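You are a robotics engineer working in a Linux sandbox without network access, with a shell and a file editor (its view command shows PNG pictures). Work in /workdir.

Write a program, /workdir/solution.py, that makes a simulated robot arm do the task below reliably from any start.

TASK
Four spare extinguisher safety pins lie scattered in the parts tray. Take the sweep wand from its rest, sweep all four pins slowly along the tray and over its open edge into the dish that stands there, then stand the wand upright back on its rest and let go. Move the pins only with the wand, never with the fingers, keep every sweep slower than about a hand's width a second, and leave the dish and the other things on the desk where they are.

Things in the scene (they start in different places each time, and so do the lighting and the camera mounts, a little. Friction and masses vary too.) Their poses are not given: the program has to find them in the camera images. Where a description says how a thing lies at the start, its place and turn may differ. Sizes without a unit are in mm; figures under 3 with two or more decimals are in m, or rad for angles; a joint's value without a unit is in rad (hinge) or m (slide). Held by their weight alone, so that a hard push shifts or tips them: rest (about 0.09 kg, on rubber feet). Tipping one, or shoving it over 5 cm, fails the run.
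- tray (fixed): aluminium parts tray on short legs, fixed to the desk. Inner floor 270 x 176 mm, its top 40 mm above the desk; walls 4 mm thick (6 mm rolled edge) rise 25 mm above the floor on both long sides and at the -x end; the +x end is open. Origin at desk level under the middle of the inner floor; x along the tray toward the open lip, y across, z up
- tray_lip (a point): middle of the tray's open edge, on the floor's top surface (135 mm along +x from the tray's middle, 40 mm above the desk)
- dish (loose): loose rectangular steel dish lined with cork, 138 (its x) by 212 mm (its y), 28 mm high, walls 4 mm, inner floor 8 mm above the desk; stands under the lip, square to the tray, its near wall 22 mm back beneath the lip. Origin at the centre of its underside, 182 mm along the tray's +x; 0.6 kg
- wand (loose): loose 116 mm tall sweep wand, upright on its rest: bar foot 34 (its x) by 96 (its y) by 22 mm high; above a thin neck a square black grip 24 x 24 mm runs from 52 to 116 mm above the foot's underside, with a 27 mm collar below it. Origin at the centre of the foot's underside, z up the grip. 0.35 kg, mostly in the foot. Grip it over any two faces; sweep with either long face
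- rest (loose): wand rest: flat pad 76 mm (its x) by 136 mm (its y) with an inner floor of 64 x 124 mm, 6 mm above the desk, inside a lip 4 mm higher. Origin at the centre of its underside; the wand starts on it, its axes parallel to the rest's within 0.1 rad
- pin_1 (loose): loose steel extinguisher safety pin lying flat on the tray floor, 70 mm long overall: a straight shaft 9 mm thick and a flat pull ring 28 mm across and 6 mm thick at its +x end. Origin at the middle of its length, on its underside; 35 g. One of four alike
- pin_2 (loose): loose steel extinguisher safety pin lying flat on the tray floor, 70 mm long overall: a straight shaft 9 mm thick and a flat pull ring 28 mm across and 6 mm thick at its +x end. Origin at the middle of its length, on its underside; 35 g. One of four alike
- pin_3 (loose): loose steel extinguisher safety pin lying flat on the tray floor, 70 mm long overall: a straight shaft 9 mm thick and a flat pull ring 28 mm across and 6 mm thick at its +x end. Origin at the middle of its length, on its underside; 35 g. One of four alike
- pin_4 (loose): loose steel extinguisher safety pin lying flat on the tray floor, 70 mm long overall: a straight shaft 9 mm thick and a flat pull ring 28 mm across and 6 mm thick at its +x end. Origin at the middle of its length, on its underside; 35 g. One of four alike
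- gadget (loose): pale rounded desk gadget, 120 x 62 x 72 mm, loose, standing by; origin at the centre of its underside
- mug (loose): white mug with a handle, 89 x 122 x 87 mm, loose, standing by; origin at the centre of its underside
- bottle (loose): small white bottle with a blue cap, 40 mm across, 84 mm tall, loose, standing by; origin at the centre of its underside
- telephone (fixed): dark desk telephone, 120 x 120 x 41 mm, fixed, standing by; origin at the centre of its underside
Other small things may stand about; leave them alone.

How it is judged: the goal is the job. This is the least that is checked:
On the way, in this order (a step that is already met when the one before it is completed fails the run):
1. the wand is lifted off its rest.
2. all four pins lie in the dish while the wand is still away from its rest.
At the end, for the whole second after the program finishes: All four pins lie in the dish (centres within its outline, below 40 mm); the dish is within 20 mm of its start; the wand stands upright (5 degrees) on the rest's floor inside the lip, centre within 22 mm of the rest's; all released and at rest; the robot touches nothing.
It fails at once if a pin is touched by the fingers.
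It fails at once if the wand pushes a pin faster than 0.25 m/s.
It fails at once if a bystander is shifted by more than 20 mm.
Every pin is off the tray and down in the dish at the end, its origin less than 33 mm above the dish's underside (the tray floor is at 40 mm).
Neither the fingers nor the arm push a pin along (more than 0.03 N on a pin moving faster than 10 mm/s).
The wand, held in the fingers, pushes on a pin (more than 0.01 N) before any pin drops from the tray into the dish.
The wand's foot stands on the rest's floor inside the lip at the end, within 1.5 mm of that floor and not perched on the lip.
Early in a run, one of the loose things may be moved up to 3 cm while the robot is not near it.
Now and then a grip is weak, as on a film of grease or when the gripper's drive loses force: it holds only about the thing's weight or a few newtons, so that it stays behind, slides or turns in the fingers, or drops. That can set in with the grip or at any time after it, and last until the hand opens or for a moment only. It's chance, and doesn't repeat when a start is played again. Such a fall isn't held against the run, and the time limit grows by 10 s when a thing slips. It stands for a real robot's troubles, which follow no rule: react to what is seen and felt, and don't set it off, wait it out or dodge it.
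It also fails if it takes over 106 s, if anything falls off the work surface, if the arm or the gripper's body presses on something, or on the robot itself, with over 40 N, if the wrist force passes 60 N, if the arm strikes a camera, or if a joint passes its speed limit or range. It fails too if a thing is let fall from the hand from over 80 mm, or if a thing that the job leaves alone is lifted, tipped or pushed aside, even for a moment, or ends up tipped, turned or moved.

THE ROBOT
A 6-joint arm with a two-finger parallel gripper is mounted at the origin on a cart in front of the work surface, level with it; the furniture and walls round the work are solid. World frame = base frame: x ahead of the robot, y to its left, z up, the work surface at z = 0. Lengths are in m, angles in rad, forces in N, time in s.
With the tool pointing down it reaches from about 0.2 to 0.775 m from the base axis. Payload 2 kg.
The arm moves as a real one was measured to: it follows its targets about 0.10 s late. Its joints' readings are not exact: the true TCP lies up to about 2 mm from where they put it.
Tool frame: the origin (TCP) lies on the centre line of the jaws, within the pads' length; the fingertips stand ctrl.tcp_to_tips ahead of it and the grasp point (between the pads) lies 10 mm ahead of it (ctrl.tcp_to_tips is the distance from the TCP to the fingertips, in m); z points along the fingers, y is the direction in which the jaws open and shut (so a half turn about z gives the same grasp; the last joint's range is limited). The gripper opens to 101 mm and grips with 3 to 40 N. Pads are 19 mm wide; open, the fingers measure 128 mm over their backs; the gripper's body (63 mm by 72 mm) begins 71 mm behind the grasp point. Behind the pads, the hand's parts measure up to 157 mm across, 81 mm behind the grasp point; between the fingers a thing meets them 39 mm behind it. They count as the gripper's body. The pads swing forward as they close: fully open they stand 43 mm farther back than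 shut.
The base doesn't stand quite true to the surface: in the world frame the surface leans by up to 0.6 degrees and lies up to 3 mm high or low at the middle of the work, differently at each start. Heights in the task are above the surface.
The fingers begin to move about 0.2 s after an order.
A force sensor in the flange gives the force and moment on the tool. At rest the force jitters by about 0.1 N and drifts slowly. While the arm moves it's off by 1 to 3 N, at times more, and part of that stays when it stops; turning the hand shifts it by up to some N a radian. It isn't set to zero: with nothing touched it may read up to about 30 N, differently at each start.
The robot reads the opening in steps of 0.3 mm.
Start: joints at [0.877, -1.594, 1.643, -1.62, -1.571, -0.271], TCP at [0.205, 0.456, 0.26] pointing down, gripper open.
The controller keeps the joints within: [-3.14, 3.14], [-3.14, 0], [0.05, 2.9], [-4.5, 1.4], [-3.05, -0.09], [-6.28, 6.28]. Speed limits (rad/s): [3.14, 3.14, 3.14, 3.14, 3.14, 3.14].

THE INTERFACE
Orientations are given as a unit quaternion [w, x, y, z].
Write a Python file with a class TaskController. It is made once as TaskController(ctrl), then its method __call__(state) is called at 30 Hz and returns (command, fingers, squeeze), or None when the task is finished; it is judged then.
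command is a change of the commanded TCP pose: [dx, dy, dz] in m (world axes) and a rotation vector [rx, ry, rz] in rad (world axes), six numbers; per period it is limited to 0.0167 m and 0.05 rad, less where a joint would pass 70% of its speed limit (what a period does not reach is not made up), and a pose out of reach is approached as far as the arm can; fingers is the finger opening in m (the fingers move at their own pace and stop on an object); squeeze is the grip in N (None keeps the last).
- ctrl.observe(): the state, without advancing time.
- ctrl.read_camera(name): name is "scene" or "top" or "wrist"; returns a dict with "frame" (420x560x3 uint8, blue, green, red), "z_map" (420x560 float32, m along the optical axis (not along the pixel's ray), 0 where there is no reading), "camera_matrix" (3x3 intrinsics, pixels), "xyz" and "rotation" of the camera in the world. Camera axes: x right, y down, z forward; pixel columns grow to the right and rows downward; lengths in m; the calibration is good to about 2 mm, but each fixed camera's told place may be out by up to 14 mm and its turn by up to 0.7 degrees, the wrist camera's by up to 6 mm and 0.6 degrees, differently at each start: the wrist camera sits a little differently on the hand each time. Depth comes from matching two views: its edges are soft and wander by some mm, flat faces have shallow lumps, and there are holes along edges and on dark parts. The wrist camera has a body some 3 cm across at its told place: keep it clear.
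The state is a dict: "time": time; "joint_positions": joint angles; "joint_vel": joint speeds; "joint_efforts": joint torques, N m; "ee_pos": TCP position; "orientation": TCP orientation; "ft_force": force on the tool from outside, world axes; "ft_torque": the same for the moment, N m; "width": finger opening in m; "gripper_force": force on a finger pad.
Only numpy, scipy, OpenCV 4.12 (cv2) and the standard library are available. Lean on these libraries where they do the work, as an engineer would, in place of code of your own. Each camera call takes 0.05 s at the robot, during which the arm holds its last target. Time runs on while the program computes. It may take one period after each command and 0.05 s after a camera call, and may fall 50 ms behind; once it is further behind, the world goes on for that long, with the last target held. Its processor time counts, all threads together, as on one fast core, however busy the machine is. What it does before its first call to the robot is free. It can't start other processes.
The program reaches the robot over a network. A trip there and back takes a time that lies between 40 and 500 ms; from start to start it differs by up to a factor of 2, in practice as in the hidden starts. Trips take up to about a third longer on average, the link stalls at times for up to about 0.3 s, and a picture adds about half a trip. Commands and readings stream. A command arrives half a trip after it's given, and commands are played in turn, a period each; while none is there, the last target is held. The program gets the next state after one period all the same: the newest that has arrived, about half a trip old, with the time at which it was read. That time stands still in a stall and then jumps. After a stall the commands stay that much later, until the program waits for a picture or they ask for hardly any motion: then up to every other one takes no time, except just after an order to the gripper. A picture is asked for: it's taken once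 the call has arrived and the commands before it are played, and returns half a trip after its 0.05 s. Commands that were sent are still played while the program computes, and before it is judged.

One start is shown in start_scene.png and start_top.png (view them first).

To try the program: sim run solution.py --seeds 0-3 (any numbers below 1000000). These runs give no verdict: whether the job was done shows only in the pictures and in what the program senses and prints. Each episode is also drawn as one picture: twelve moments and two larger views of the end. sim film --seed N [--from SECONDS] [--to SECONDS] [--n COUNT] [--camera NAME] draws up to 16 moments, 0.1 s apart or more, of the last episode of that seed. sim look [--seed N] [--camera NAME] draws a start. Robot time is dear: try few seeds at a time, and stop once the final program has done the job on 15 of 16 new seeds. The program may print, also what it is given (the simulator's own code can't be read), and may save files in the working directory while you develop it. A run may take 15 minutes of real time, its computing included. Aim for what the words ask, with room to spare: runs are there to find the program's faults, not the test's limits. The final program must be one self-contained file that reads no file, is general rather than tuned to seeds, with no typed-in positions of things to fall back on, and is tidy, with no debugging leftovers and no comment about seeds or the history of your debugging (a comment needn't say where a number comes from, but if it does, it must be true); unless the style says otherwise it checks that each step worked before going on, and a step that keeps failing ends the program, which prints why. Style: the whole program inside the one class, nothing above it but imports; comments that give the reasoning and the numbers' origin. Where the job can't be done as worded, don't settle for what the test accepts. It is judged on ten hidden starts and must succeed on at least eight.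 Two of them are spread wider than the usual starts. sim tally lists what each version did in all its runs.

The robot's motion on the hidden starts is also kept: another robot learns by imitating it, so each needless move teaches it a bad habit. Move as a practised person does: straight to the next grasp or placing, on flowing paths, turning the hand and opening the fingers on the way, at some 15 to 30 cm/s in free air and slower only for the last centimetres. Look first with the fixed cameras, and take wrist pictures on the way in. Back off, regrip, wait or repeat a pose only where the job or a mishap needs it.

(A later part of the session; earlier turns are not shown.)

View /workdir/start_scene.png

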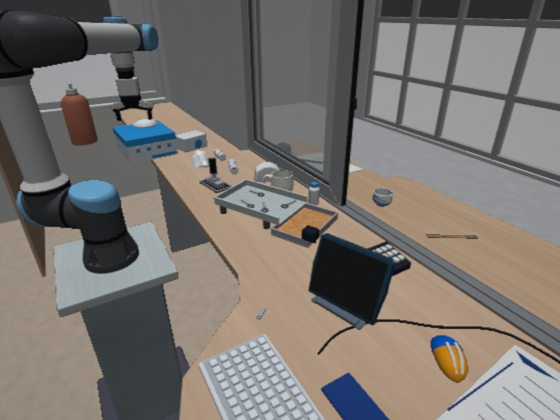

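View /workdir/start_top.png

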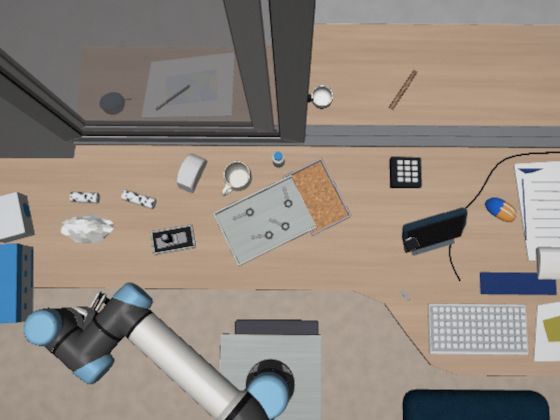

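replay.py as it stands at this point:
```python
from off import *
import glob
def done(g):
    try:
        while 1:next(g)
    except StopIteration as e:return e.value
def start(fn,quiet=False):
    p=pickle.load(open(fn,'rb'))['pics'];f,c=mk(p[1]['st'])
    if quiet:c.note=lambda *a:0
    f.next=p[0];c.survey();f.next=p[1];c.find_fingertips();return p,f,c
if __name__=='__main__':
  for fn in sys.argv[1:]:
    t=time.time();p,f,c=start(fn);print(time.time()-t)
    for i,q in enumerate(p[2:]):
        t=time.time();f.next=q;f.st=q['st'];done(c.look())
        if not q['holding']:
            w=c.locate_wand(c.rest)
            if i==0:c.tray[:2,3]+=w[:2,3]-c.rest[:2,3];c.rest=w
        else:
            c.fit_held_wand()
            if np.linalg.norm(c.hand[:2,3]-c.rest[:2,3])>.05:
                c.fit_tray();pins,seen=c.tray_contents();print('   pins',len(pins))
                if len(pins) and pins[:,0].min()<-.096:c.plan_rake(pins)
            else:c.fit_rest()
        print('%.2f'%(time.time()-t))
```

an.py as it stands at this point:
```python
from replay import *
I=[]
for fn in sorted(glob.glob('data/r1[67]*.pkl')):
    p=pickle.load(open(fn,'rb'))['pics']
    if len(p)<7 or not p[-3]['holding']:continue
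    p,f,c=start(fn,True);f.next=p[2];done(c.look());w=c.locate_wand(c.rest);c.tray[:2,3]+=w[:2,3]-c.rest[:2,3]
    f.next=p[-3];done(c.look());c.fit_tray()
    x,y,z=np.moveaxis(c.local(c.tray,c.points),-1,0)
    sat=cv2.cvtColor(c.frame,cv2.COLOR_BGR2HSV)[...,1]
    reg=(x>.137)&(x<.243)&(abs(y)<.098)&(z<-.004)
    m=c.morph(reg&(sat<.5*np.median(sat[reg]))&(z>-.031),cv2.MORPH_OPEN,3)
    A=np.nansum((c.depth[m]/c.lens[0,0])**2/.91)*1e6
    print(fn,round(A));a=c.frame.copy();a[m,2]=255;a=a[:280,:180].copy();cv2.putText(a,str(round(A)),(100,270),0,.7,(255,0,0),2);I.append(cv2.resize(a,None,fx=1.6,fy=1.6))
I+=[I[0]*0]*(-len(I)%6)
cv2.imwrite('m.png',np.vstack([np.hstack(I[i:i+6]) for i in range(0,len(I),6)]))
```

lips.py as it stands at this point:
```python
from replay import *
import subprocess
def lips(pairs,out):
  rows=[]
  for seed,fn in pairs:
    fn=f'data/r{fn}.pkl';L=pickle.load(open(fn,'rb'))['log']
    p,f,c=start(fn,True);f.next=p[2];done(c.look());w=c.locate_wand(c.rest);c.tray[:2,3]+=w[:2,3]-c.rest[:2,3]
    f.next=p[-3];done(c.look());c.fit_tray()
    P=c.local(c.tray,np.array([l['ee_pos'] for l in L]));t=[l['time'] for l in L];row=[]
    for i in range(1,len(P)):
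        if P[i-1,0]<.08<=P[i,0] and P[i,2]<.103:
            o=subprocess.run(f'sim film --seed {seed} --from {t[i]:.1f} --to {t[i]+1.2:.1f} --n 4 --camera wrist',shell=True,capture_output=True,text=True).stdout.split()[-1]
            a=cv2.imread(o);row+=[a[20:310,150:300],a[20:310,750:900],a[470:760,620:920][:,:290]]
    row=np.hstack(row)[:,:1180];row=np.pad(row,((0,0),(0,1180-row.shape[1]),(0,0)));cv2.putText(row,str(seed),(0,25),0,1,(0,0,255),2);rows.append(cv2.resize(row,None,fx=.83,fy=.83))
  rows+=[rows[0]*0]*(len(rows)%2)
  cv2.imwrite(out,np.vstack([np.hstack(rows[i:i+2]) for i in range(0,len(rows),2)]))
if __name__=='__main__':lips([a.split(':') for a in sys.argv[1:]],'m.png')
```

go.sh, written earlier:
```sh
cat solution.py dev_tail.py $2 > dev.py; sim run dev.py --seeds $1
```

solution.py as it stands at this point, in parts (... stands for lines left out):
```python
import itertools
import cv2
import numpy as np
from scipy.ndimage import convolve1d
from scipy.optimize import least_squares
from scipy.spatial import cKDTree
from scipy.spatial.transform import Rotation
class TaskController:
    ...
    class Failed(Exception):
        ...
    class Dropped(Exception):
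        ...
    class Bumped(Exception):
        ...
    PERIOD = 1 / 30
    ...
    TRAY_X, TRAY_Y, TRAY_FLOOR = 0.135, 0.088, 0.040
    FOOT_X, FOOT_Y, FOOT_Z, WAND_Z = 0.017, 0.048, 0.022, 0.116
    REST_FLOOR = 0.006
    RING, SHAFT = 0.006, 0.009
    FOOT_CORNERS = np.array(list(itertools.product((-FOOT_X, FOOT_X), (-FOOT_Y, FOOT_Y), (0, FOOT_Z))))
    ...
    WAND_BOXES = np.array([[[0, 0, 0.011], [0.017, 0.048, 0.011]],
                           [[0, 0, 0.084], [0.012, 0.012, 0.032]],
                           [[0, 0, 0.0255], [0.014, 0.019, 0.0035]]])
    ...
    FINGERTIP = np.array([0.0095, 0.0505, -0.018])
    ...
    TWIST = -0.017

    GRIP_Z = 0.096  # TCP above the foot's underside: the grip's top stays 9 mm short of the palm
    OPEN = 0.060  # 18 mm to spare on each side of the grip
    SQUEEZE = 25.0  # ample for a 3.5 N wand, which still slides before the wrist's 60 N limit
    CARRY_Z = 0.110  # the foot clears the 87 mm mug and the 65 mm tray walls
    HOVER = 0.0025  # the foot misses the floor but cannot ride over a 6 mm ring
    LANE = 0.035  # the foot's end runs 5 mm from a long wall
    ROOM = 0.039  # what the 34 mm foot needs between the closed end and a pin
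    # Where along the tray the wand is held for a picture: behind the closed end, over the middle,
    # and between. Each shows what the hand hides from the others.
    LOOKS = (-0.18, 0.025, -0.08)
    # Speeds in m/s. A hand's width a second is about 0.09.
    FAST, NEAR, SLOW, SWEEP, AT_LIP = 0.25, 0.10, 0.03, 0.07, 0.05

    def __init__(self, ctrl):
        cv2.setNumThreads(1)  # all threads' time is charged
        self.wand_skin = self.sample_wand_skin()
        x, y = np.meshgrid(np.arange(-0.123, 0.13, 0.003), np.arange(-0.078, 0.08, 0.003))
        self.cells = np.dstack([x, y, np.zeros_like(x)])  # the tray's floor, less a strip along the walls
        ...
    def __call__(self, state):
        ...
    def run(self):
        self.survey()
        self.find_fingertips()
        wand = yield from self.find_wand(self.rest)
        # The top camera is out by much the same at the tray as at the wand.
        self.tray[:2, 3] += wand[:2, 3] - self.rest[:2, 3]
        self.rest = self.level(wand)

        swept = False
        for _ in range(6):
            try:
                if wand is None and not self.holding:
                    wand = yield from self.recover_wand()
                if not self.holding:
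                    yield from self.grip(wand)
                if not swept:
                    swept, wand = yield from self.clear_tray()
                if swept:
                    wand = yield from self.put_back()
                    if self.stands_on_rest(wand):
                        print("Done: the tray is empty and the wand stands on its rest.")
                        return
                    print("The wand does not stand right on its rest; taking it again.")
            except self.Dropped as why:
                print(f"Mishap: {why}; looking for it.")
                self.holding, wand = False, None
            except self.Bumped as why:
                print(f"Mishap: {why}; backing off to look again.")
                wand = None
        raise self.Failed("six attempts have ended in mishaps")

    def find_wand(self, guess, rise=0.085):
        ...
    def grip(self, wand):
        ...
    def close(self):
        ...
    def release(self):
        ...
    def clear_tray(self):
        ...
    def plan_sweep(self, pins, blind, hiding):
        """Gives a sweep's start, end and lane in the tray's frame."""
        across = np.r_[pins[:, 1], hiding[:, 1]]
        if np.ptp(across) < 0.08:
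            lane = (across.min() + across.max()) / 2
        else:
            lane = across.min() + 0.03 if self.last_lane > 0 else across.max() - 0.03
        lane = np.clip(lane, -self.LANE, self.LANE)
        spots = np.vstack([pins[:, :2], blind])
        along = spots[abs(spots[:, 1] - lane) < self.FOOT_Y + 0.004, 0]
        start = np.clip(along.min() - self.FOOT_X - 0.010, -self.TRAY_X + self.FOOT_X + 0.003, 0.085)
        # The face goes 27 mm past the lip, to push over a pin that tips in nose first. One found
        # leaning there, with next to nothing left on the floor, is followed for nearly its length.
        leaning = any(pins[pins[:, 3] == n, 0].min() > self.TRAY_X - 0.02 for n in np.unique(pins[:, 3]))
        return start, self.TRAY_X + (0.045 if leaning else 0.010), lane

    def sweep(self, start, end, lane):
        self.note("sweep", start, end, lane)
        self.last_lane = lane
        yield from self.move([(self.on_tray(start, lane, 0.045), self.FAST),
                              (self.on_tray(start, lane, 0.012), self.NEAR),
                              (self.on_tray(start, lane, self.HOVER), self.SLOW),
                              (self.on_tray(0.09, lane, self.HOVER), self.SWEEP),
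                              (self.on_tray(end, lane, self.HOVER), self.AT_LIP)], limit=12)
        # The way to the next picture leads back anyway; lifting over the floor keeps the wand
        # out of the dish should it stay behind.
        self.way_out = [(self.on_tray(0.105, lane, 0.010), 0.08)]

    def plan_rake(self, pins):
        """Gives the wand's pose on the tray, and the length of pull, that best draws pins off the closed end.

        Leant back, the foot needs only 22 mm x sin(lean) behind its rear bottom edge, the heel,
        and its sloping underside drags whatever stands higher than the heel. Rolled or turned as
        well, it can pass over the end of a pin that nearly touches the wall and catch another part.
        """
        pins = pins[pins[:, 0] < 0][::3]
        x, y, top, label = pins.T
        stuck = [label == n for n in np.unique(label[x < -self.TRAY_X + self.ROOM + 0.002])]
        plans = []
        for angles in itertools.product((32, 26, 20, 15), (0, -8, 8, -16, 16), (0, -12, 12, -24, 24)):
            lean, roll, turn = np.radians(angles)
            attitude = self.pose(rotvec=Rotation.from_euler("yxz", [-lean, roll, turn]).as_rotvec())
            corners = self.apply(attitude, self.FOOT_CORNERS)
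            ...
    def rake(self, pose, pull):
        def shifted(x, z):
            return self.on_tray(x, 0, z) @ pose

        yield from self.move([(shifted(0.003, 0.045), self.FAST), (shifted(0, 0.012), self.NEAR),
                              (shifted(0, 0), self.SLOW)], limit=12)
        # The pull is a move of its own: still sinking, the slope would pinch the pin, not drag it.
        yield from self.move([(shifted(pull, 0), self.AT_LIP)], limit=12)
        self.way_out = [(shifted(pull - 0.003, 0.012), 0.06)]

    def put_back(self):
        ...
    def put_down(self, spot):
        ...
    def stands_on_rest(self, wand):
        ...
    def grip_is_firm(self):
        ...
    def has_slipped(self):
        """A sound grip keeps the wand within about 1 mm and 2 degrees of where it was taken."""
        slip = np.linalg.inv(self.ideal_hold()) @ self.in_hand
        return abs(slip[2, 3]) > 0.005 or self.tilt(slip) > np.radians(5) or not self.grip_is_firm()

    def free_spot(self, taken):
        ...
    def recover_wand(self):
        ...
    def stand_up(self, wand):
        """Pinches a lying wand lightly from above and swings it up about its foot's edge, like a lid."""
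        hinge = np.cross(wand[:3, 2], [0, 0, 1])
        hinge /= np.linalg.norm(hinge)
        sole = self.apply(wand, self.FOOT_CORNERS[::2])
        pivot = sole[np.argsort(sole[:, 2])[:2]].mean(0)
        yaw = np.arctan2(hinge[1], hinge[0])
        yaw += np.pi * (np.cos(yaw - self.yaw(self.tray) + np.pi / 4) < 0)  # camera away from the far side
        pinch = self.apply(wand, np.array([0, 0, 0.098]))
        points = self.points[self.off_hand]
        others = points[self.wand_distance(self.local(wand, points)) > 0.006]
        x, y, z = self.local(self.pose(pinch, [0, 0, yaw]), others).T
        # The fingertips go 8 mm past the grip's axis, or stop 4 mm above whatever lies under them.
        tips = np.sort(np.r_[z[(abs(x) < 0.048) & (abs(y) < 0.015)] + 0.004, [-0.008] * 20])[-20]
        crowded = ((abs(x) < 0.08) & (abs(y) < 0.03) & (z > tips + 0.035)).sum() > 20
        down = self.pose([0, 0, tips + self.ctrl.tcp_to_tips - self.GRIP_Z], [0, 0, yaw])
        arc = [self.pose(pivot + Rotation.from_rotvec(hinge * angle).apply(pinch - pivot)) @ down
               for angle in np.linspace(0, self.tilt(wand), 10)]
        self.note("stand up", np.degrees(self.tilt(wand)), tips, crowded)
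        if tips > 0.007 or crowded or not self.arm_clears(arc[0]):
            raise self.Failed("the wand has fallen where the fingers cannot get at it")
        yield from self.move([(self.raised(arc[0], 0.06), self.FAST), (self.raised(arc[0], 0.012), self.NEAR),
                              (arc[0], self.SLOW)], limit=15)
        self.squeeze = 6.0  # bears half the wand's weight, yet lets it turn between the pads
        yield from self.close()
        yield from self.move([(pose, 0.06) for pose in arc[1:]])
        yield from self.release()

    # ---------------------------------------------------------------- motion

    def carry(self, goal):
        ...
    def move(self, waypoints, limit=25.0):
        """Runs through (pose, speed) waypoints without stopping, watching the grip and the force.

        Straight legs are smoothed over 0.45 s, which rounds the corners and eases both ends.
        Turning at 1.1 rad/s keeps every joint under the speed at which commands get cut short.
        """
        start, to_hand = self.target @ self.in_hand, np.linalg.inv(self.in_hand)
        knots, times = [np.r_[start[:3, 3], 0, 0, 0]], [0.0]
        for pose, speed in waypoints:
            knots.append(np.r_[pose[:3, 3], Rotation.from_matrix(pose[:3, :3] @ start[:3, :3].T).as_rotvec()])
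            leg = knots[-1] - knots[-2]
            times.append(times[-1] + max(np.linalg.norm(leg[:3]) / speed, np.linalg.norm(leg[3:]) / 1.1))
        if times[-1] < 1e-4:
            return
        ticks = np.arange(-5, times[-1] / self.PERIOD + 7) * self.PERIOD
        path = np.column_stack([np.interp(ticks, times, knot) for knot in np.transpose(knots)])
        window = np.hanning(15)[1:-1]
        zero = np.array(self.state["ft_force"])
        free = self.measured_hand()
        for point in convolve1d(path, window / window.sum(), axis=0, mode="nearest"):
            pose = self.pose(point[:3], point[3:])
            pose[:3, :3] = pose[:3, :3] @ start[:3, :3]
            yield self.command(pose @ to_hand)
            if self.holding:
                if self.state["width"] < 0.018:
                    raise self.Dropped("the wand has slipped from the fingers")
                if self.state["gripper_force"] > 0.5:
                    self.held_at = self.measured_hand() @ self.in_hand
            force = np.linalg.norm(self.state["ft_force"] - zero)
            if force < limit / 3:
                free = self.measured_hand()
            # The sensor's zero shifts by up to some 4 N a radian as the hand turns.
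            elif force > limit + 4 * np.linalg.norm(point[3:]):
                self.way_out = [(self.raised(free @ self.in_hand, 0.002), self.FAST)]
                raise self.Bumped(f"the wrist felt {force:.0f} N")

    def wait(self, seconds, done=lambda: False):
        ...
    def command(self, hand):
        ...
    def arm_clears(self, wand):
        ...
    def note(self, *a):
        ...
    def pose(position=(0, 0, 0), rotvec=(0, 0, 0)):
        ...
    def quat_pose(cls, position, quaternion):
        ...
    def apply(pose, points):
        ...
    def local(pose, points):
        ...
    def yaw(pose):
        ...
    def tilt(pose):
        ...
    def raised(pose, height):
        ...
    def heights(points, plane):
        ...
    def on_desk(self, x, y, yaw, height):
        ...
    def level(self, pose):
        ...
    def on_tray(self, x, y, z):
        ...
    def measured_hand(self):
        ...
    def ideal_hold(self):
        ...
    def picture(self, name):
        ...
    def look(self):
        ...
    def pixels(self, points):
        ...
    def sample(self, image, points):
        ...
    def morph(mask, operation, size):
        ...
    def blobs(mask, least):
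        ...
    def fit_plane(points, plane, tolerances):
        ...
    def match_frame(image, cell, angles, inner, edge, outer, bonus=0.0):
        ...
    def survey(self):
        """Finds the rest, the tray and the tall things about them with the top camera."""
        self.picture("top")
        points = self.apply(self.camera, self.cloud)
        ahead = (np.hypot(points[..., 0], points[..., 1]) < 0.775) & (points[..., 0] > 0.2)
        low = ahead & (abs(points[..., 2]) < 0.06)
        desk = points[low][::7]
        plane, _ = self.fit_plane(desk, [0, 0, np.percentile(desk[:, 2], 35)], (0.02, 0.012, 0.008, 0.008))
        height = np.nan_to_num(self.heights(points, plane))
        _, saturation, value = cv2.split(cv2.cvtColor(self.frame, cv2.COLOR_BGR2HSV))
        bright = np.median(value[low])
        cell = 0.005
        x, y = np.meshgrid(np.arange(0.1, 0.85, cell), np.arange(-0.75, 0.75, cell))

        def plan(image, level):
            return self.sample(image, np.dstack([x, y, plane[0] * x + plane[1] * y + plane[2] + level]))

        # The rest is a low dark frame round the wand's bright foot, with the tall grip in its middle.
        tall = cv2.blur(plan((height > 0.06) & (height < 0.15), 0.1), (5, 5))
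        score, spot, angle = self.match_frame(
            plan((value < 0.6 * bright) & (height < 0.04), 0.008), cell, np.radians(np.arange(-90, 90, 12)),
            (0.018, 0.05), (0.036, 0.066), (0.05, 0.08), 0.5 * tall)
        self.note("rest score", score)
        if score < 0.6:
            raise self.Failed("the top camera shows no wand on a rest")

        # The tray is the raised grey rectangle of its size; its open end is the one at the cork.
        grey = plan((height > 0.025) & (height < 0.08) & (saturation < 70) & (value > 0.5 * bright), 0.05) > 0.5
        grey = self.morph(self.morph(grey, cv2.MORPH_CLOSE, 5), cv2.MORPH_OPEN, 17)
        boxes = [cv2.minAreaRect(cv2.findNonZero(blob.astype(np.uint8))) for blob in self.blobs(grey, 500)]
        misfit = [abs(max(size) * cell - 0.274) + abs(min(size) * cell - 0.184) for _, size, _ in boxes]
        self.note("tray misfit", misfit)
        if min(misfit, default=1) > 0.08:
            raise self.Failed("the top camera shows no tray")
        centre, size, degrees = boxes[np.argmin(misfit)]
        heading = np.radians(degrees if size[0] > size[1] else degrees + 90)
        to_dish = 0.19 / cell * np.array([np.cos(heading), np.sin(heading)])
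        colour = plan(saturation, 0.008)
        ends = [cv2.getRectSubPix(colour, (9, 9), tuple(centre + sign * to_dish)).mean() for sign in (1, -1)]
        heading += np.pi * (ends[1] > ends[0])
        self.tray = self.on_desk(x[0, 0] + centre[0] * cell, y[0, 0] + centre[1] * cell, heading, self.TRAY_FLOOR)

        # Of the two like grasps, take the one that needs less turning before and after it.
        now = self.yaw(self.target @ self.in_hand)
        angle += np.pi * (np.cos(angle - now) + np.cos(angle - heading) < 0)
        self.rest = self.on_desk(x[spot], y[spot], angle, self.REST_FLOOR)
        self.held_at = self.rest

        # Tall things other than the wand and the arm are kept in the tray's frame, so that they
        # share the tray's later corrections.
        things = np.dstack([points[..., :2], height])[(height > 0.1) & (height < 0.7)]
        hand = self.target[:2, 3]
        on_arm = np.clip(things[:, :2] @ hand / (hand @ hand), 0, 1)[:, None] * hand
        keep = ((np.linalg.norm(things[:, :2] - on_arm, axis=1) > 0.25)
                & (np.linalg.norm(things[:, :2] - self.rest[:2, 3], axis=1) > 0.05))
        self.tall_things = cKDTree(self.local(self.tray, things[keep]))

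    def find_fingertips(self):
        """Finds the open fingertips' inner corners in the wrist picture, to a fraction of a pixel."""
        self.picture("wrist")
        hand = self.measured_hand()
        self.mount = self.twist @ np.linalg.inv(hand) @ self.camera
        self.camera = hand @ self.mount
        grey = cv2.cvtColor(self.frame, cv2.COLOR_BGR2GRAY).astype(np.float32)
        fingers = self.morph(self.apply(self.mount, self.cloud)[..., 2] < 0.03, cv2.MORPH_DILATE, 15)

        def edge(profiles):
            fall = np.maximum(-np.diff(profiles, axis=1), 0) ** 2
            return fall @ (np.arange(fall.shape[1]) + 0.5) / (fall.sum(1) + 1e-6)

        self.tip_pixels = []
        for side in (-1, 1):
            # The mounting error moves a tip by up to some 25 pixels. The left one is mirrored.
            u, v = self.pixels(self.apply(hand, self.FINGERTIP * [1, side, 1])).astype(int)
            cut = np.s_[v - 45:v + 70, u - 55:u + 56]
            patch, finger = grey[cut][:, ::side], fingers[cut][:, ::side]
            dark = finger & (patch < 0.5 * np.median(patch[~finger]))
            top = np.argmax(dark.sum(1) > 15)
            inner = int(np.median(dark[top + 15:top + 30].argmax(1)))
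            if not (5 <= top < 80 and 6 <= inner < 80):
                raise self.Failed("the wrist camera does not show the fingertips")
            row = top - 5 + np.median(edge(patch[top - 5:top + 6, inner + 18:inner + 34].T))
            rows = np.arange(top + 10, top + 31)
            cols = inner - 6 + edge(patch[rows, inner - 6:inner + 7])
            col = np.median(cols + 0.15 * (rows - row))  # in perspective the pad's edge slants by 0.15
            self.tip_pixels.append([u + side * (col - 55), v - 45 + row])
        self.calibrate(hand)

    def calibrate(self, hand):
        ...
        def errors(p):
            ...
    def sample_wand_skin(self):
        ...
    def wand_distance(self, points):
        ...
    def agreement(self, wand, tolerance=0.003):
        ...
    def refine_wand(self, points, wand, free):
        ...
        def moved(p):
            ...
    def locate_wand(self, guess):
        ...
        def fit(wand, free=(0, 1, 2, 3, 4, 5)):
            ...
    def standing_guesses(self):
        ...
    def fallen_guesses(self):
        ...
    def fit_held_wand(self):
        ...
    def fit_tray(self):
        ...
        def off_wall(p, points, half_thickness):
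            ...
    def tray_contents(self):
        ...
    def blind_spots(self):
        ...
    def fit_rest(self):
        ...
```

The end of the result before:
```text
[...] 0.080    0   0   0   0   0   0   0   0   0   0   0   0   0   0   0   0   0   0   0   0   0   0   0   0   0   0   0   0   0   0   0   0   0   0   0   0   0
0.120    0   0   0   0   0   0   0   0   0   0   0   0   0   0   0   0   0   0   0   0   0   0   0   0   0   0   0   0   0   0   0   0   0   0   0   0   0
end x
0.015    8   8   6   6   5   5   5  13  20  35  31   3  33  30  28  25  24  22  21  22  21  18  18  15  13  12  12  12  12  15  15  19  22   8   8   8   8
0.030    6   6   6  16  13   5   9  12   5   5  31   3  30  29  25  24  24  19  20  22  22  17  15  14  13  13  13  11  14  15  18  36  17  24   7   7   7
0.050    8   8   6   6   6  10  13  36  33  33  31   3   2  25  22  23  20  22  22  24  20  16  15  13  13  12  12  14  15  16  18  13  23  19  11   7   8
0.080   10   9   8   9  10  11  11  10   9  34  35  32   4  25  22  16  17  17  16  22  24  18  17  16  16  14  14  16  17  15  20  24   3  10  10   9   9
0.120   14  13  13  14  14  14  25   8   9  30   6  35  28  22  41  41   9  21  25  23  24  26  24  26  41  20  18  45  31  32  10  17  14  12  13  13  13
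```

```bash
cd /workdir; cat > an.py <<'E'
from replay import *
import subprocess
rows=[]
for seed,fn,k,x0 in((0,16332764,1,.075),(1,16333784,1,.10),(103,17250942,0,.10),(105,17313877,1,.10),(104,17324042,1,.10)):
    fn=f'data/r{fn}.pkl';L=pickle.load(open(fn,'rb'))['log']
    p,f,c=start(fn,True);f.next=p[2];done(c.look());w=c.locate_wand(c.rest);c.tray[:2,3]+=w[:2,3]-c.rest[:2,3]
    f.next=p[-3];done(c.look());c.fit_tray()
    P=c.local(c.tray,np.array([l['ee_pos'] for l in L]));t=[l['time'] for l in L];row=[]
    t0=[t[i] for i in range(1,len(P)) if P[i-1,0]<x0<=P[i,0] and P[i,2]<.103][k]-.1
    for j in(0,.4):
        o=subprocess.run(f'sim film --seed {seed} --from {t0+j:.1f} --to {t0+j+.3:.1f} --n 4 --camera wrist',shell=True,capture_output=True,text=True).stdout.split()[-1]
        a=cv2.imread(o);row+=[a[y:y+310,x+60:x+300] for y in(0,450) for x in(0,600)]
    rows.append(np.hstack(row))
cv2.imwrite('m.png',np.vstack(rows))
E
python3 an.py
```

View /workdir/m.png

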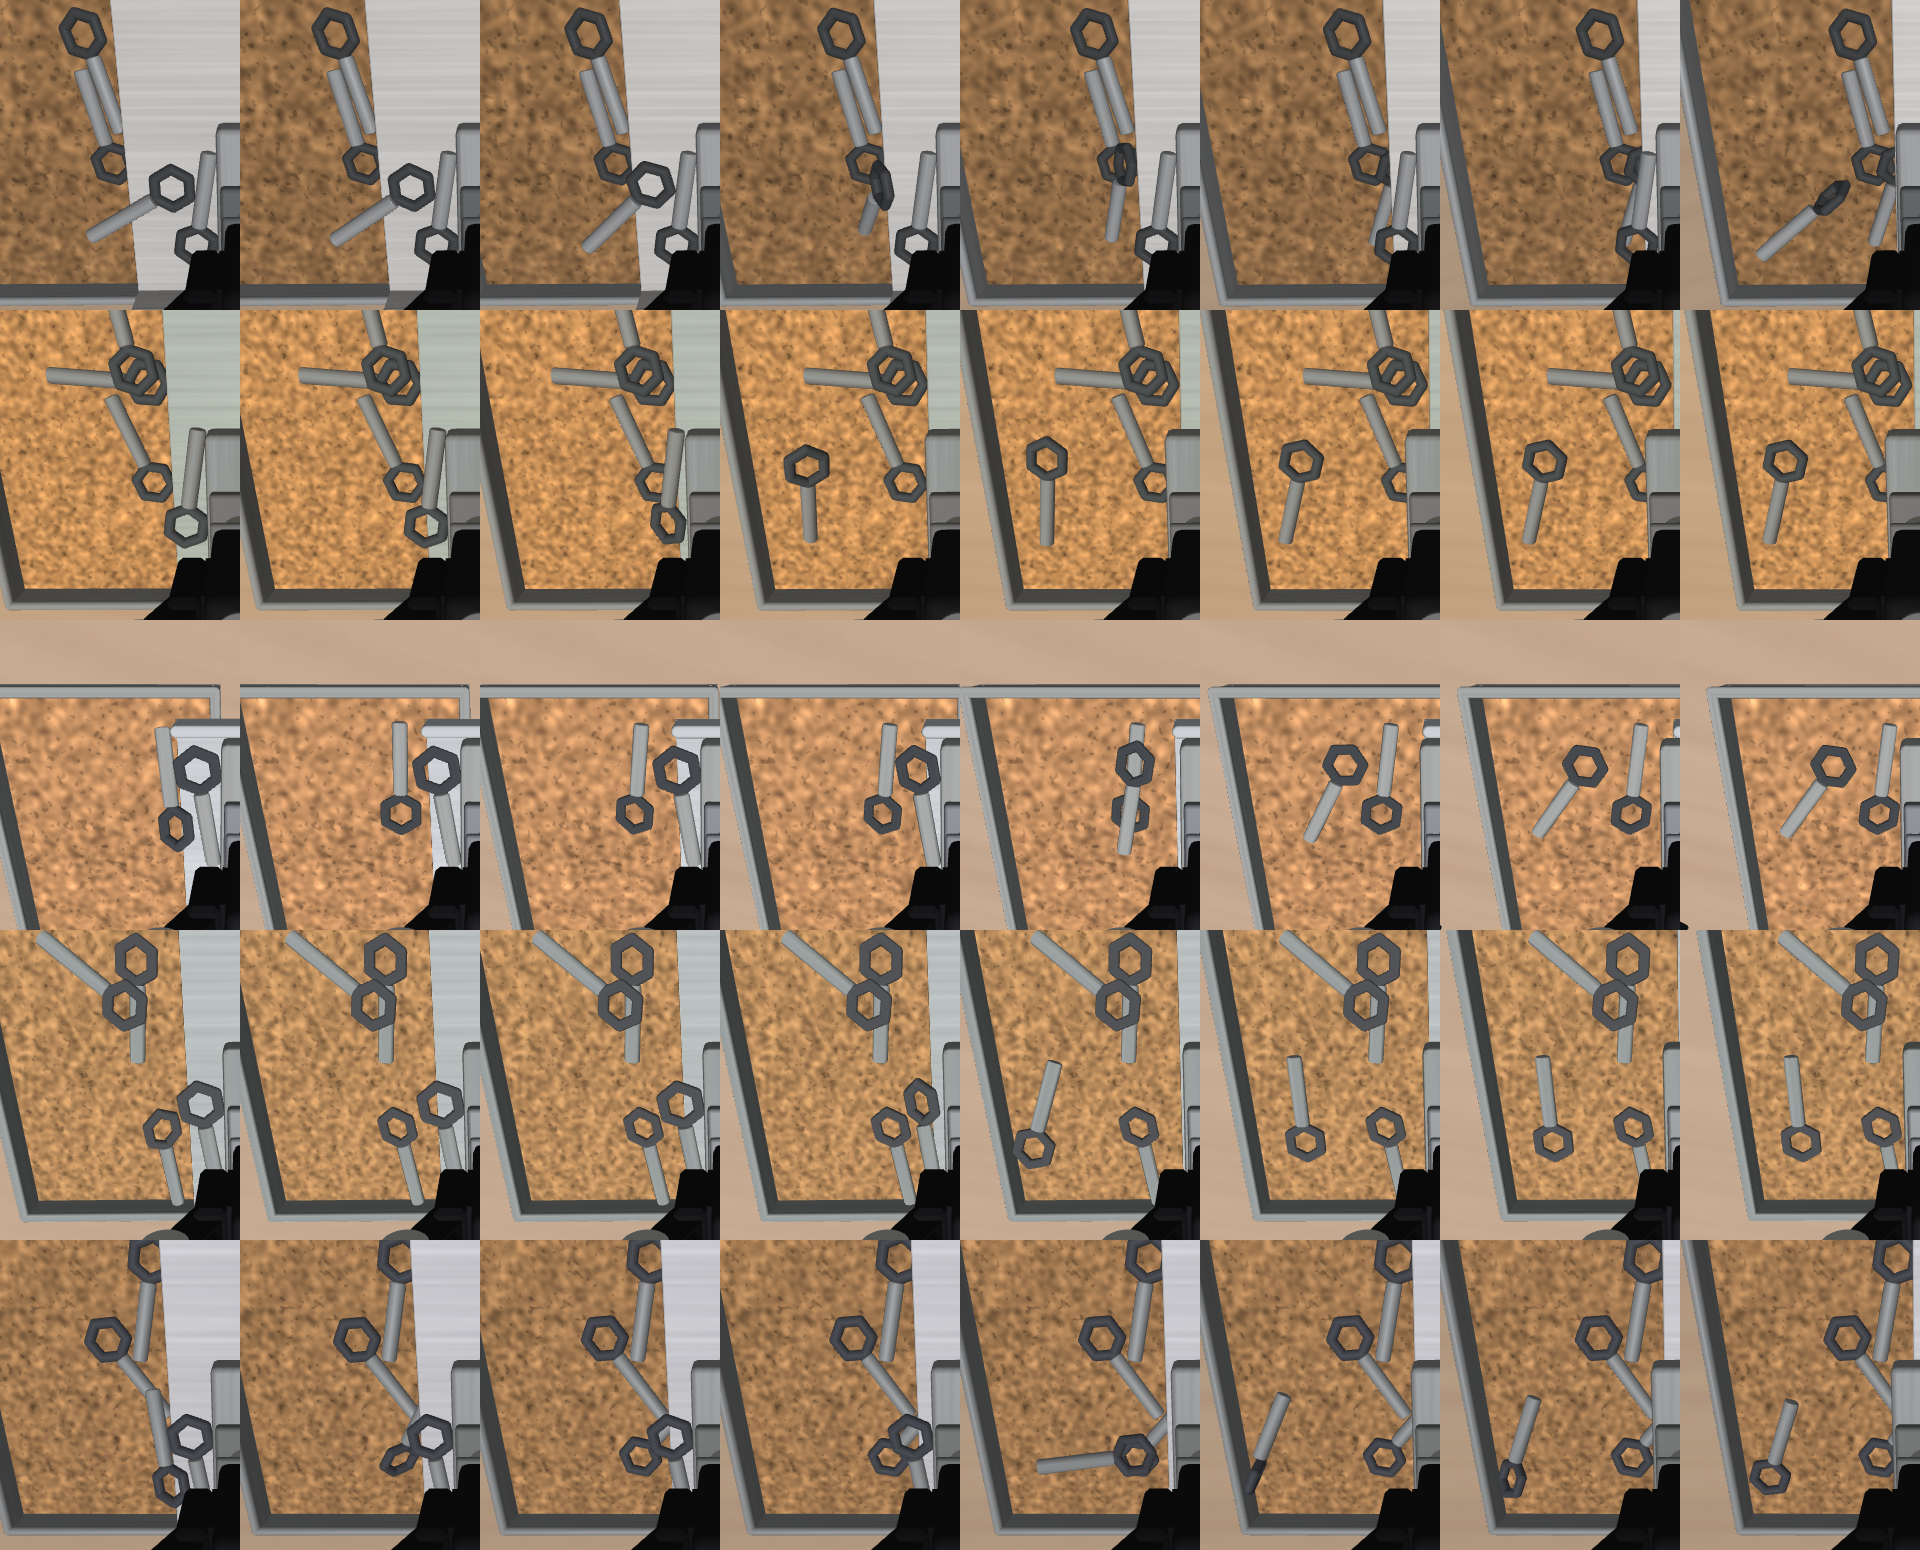

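```bash
cd /workdir; python3 - <<'E'
s=open('solution.py').read()
a=s.index("    def sweep(self");b=s.index("        # The way to the next picture")
s=s[:a]+'''    def sweep(self, start, end, lane):
        """Sets the foot down behind the pins and pushes them over the lip, slanting it on the way.

        A square face lines pins up nearly along the lip, and pins that roll off like that can
        spring out of the dish. Slanted, it sends them over one end first. The foot's inner end
        leads, so that they stay penned against the wall; it squares up again once they are gone.
        """
        self.note("sweep", start, end, lane)
        self.last_lane = lane

        def at(x, slant):
            reach = self.FOOT_Y * np.cos(slant) + self.FOOT_X * np.sin(slant)
            y = np.copysign(min(abs(lane), self.LANE + self.FOOT_Y - reach), lane)
            return self.on_tray(x, y, self.HOVER) @ self.pose(rotvec=[0, 0, np.copysign(slant, lane)])

        turning = np.linspace([max(start, -0.06), 0], [0.06, self.SLANT], 4)
        yield from self.move([(self.on_tray(start, lane, 0.045), self.FAST),
                              (self.on_tray(start, lane, 0.012), self.NEAR), (at(start, 0), self.SLOW)]
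                             + [(at(x, slant), self.SWEEP) for x, slant in turning]
                             + [(at(0.12, self.SLANT), self.SWEEP), (at(0.133, self.SLANT / 2), self.SLOW),
                                (at(0.145, 0), self.SLOW), (at(end, 0), self.SWEEP)], limit=12)
'''+s[b:]
s=s.replace("-self.TRAY_X + self.FOOT_X + 0.003, 0.085)","-self.TRAY_X + self.FOOT_X + 0.003, -0.03)")
s=s.replace("    ROOM = 0.039","    SLANT = np.radians(28)  # of the foot at the lip; it still spans its half of the tray\n    ROOM = 0.039")
s=s.replace('''    # Speeds in m/s. A hand's width a second is about 0.09.
    FAST, NEAR, SLOW, SWEEP, AT_LIP = 0.25, 0.10, 0.03, 0.07, 0.05''','''    # Speeds in m/s. A hand's width a second is about 0.09; slanting adds up to 0.02 at the foot's end.
    FAST, NEAR, SLOW, SWEEP = 0.25, 0.10, 0.03, 0.065''').replace("self.AT_LIP","0.05")
s=s.replace('''                        print("Done: the tray is empty and the wand stands on its rest.")
''','''                        if self.pin_on_desk():
                            raise self.Failed("a pin has sprung out of the dish, and the wand cannot lift it back in")
                        print("Done: the pins are in the dish and the wand stands on its rest.")
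''')
s=s.replace('''        """A sound grip keeps the wand within about 1 mm and 2 degrees of where it was taken."""''','''        """Lesser slips are allowed for in the moves; past 12 mm the pads begin to run off the grip's top."""''')
s=s.replace("abs(slip[2, 3]) > 0.005 or self.tilt(slip) > np.radians(5)","abs(slip[2, 3]) > 0.012 or self.tilt(slip) > np.radians(8)")
s=s.replace('''    def find_fingertips(self):''','''    def pin_on_desk(self):
        """Compares a new top picture with the first for something flat and pin-sized beyond the lip.

        Pins in the dish lie on one another and under the lip, so counting them there would not tell.
        """
        self.picture("top")
        frame, points, height, plane, tray = self.first_view
        tall = ~(np.maximum(height, self.heights(self.apply(self.camera, self.cloud), plane)) < 0.02)
        tall = self.morph(self.morph(tall, cv2.MORPH_OPEN, 3), cv2.MORPH_DILATE, 5)
        x, y, _ = np.moveaxis(self.local(tray, points), -1, 0)
        beside_dish = (x > 0.05) & (x < 0.6) & (abs(y) < 0.35) & ((x > 0.265) | (abs(y) > 0.12))
        change = cv2.absdiff(cv2.blur(self.frame, (3, 3)), cv2.blur(frame, (3, 3))).max(2) > 20
        self.note("stray", [b.sum() for b in self.blobs(change & beside_dish & ~tall, 3)])
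        return bool(self.blobs(change & beside_dish & ~tall, 25))  # a pin covers some 70 pixels

    def find_fingertips(self):''')
s=s.replace('''
        # Of the two like grasps''','''        self.first_view = self.frame, points, height, plane, self.tray.copy()

        # Of the two like grasps''')
a=s.index("        pinch = self.apply(wand, np.array([0, 0, 0.098]))");b=s.index("        self.squeeze = 6.0")
s=s[:a]+'''        points = self.points[self.off_hand]
        others = points[self.wand_distance(self.local(wand, points)) > 0.006]
        # Pinched lower than 76 mm, the grip's top would swing into the palm.
        for along in (0.098, 0.087, 0.076):
            pinch = self.apply(wand, np.array([0, 0, along]))
            x, y, z = self.local(self.pose(pinch, [0, 0, yaw]), others).T
            # The fingertips go 8 mm past the grip's axis, or as far as keeps 4 mm between whatever
            # lies there and the fingers, or the wider links that begin 35 mm higher.
            fingers, links = (abs(x) < 0.039) & (abs(y) < 0.014), (abs(x) < 0.065) & (abs(y) < 0.022)
            tips = np.sort(np.r_[z[fingers] + 0.004, z[links] - 0.031, [-0.008] * 20])[-20]
            down = self.pose([0, 0, tips + self.ctrl.tcp_to_tips - self.GRIP_Z], [0, 0, yaw])
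            arc = [self.pose(pivot + Rotation.from_rotvec(hinge * angle).apply(pinch - pivot)) @ down
                   for angle in np.linspace(0, self.tilt(wand), 10)]
            self.note("stand up", np.degrees(self.tilt(wand)), along, tips)
            if tips < 0.004 and self.arm_clears(arc[0]):
                break
        else:
            raise self.Failed("the wand has fallen where the fingers cannot get at it")
        self.fingers = 0.042
        yield from self.move([(self.raised(arc[0], 0.06), self.FAST), (self.raised(arc[0], 0.012), self.NEAR),
                              (arc[0], self.SLOW)], limit=15)
'''+s[b:]
s=s.replace("np.linalg.norm(leg[3:]) / 1.1))","np.linalg.norm(leg[3:]) / 1.1))")
open('solution.py','w').write(s)
for f in('lips.py','ends.py'):
    r=open(f).read().replace("p[-3]","p[-4]").replace("in(-4,-3)","in(-5,-4)").replace("<.08<=","<.06<=").replace("t[i]+1.2","t[i]+1.8");open(f,'w').write(r)
E
cat > t_quiet.py <<'E'
_B3=TaskController
class TaskController(_B3):
    def note(s,*a):
        if a[0] in('sweep','rake','stray','stand up','end') or (a[0]=='in hand' and (abs(a[1]).max()>2 or a[3]<.55)):super().note(*a)
E
sh go.sh 103 t_quiet.py | tee log1; sh go.sh 106 t_quiet.py | tee -a log1;  sh go.sh 111-114 t_quiet.py | tee -a log1
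cat > pairs.sh <<'E'
awk '/^seed .*: /{s=$2} /saved/{gsub(/data\/r|.pkl/,"",$2);print s $2}' $1
E
python3 lips.py $(sh pairs.sh log1)
```

View /workdir/m.png

```text
seed 103: ran (33.02 s, 0.93 s of it while the program computed)
  peaks (forces smoothed over 0.04 s; joint_speed as a share of its limit): {'wrist_N': 5.02, 'joint_speed': 0.46}
  printed:
    8.8 sweep -0.1048 0.145 -0.035
    16.6 sweep -0.1077 0.145 0.035
    31.1 end [-0.0003  0.0005  0.0005] 0.2693
    31.6 stray []
    Done: the pins are in the dish and the wand stands on its rest.
    saved data/r18049591.pkl
seed 103 drawn, picture: /workdir/pics/film_30_103.png
1 run
seed 106: ran (35.79 s, 1.06 s of it while the program computed)
  peaks (forces smoothed over 0.04 s; joint_speed as a share of its limit): {'wrist_N': 10.33, 'joint_speed': 0.49}
  printed:
    8.2 rake 2.9774 0.0353 (32, 0, 0) [-0.1059 -0.035   0.014 ]
    12.9 sweep -0.107 0.145 -0.035
    20.9 sweep -0.06 0.145 0.035
    33.7 end [-0.0002 -0.0019  0.0009] 0.4803
    34.3 stray []
    Done: the pins are in the dish and the wand stands on its rest.
    saved data/r18112595.pkl
seed 106 drawn, picture: /workdir/pics/film_31_106.png
1 run
seed 111: ran (32.67 s, 1.2 s of it while the program computed)
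  peaks (forces smoothed over 0.04 s; joint_speed as a share of its limit): {'wrist_N': 5.28, 'joint_speed': 0.46}
  printed:
    7.9 sweep -0.114 0.145 -0.035
    16.0 sweep -0.1148 0.145 0.035
    30.6 end [ 0.0004 -0.0015  0.0001] 0.2422
    31.2 stray []
    Done: the pins are in the dish and the wand stands on its rest.
    saved data/r18181697.pkl
seed 112: ran (32.55 s, 1.45 s of it while the program computed)
  peaks (forces smoothed over 0.04 s; joint_speed as a share of its limit): {'wrist_N': 4.87, 'joint_speed': 0.47}
  printed:
    8.0 sweep -0.1107 0.145 -0.035
    16.2 sweep -0.1066 0.145 0.035
    30.4 end [ 0.0007  0.0003 -0.0003] 0.4293
    31.0 stray []
    Done: the pins are in the dish and the wand stands on its rest.
    saved data/r18181186.pkl
seed 113: ran (29.77 s, 1.23 s of it while the program computed)
  peaks (forces smoothed over 0.04 s; joint_speed as a share of its limit): {'wrist_N': 4.6, 'joint_speed': 0.47}
  printed:
    7.2 sweep -0.087 0.145 -0.035
    14.8 sweep -0.06 0.145 0.035
    27.8 end [ 0.     -0.0015  0.0006] 0.2114
    28.3 stray []
    Done: the pins are in the dish and the wand stands on its rest.
    saved data/r18177248.pkl
seed 114: ran (32.67 s, 1.18 s of it while the program computed)
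  peaks (forces smoothed over 0.04 s; joint_speed as a share of its limit): {'wrist_N': 5.24, 'joint_speed': 0.48}
  printed:
    8.7 sweep -0.11 0.145 -0.035
    16.8 sweep -0.0638 0.145 0.035
    30.6 end [-0.0014  0.001   0.0001] 0.4827
    31.2 stray []
    Done: the pins are in the dish and the wand stands on its rest.
    saved data/r18181188.pkl
seed 111 drawn, picture: /workdir/pics/film_35_111.png
seed 112 drawn, picture: /workdir/pics/film_35_112.png
seed 113 drawn, picture: /workdir/pics/film_35_113.png
seed 114 drawn, picture: /workdir/pics/film_35_114.png
4 run
```

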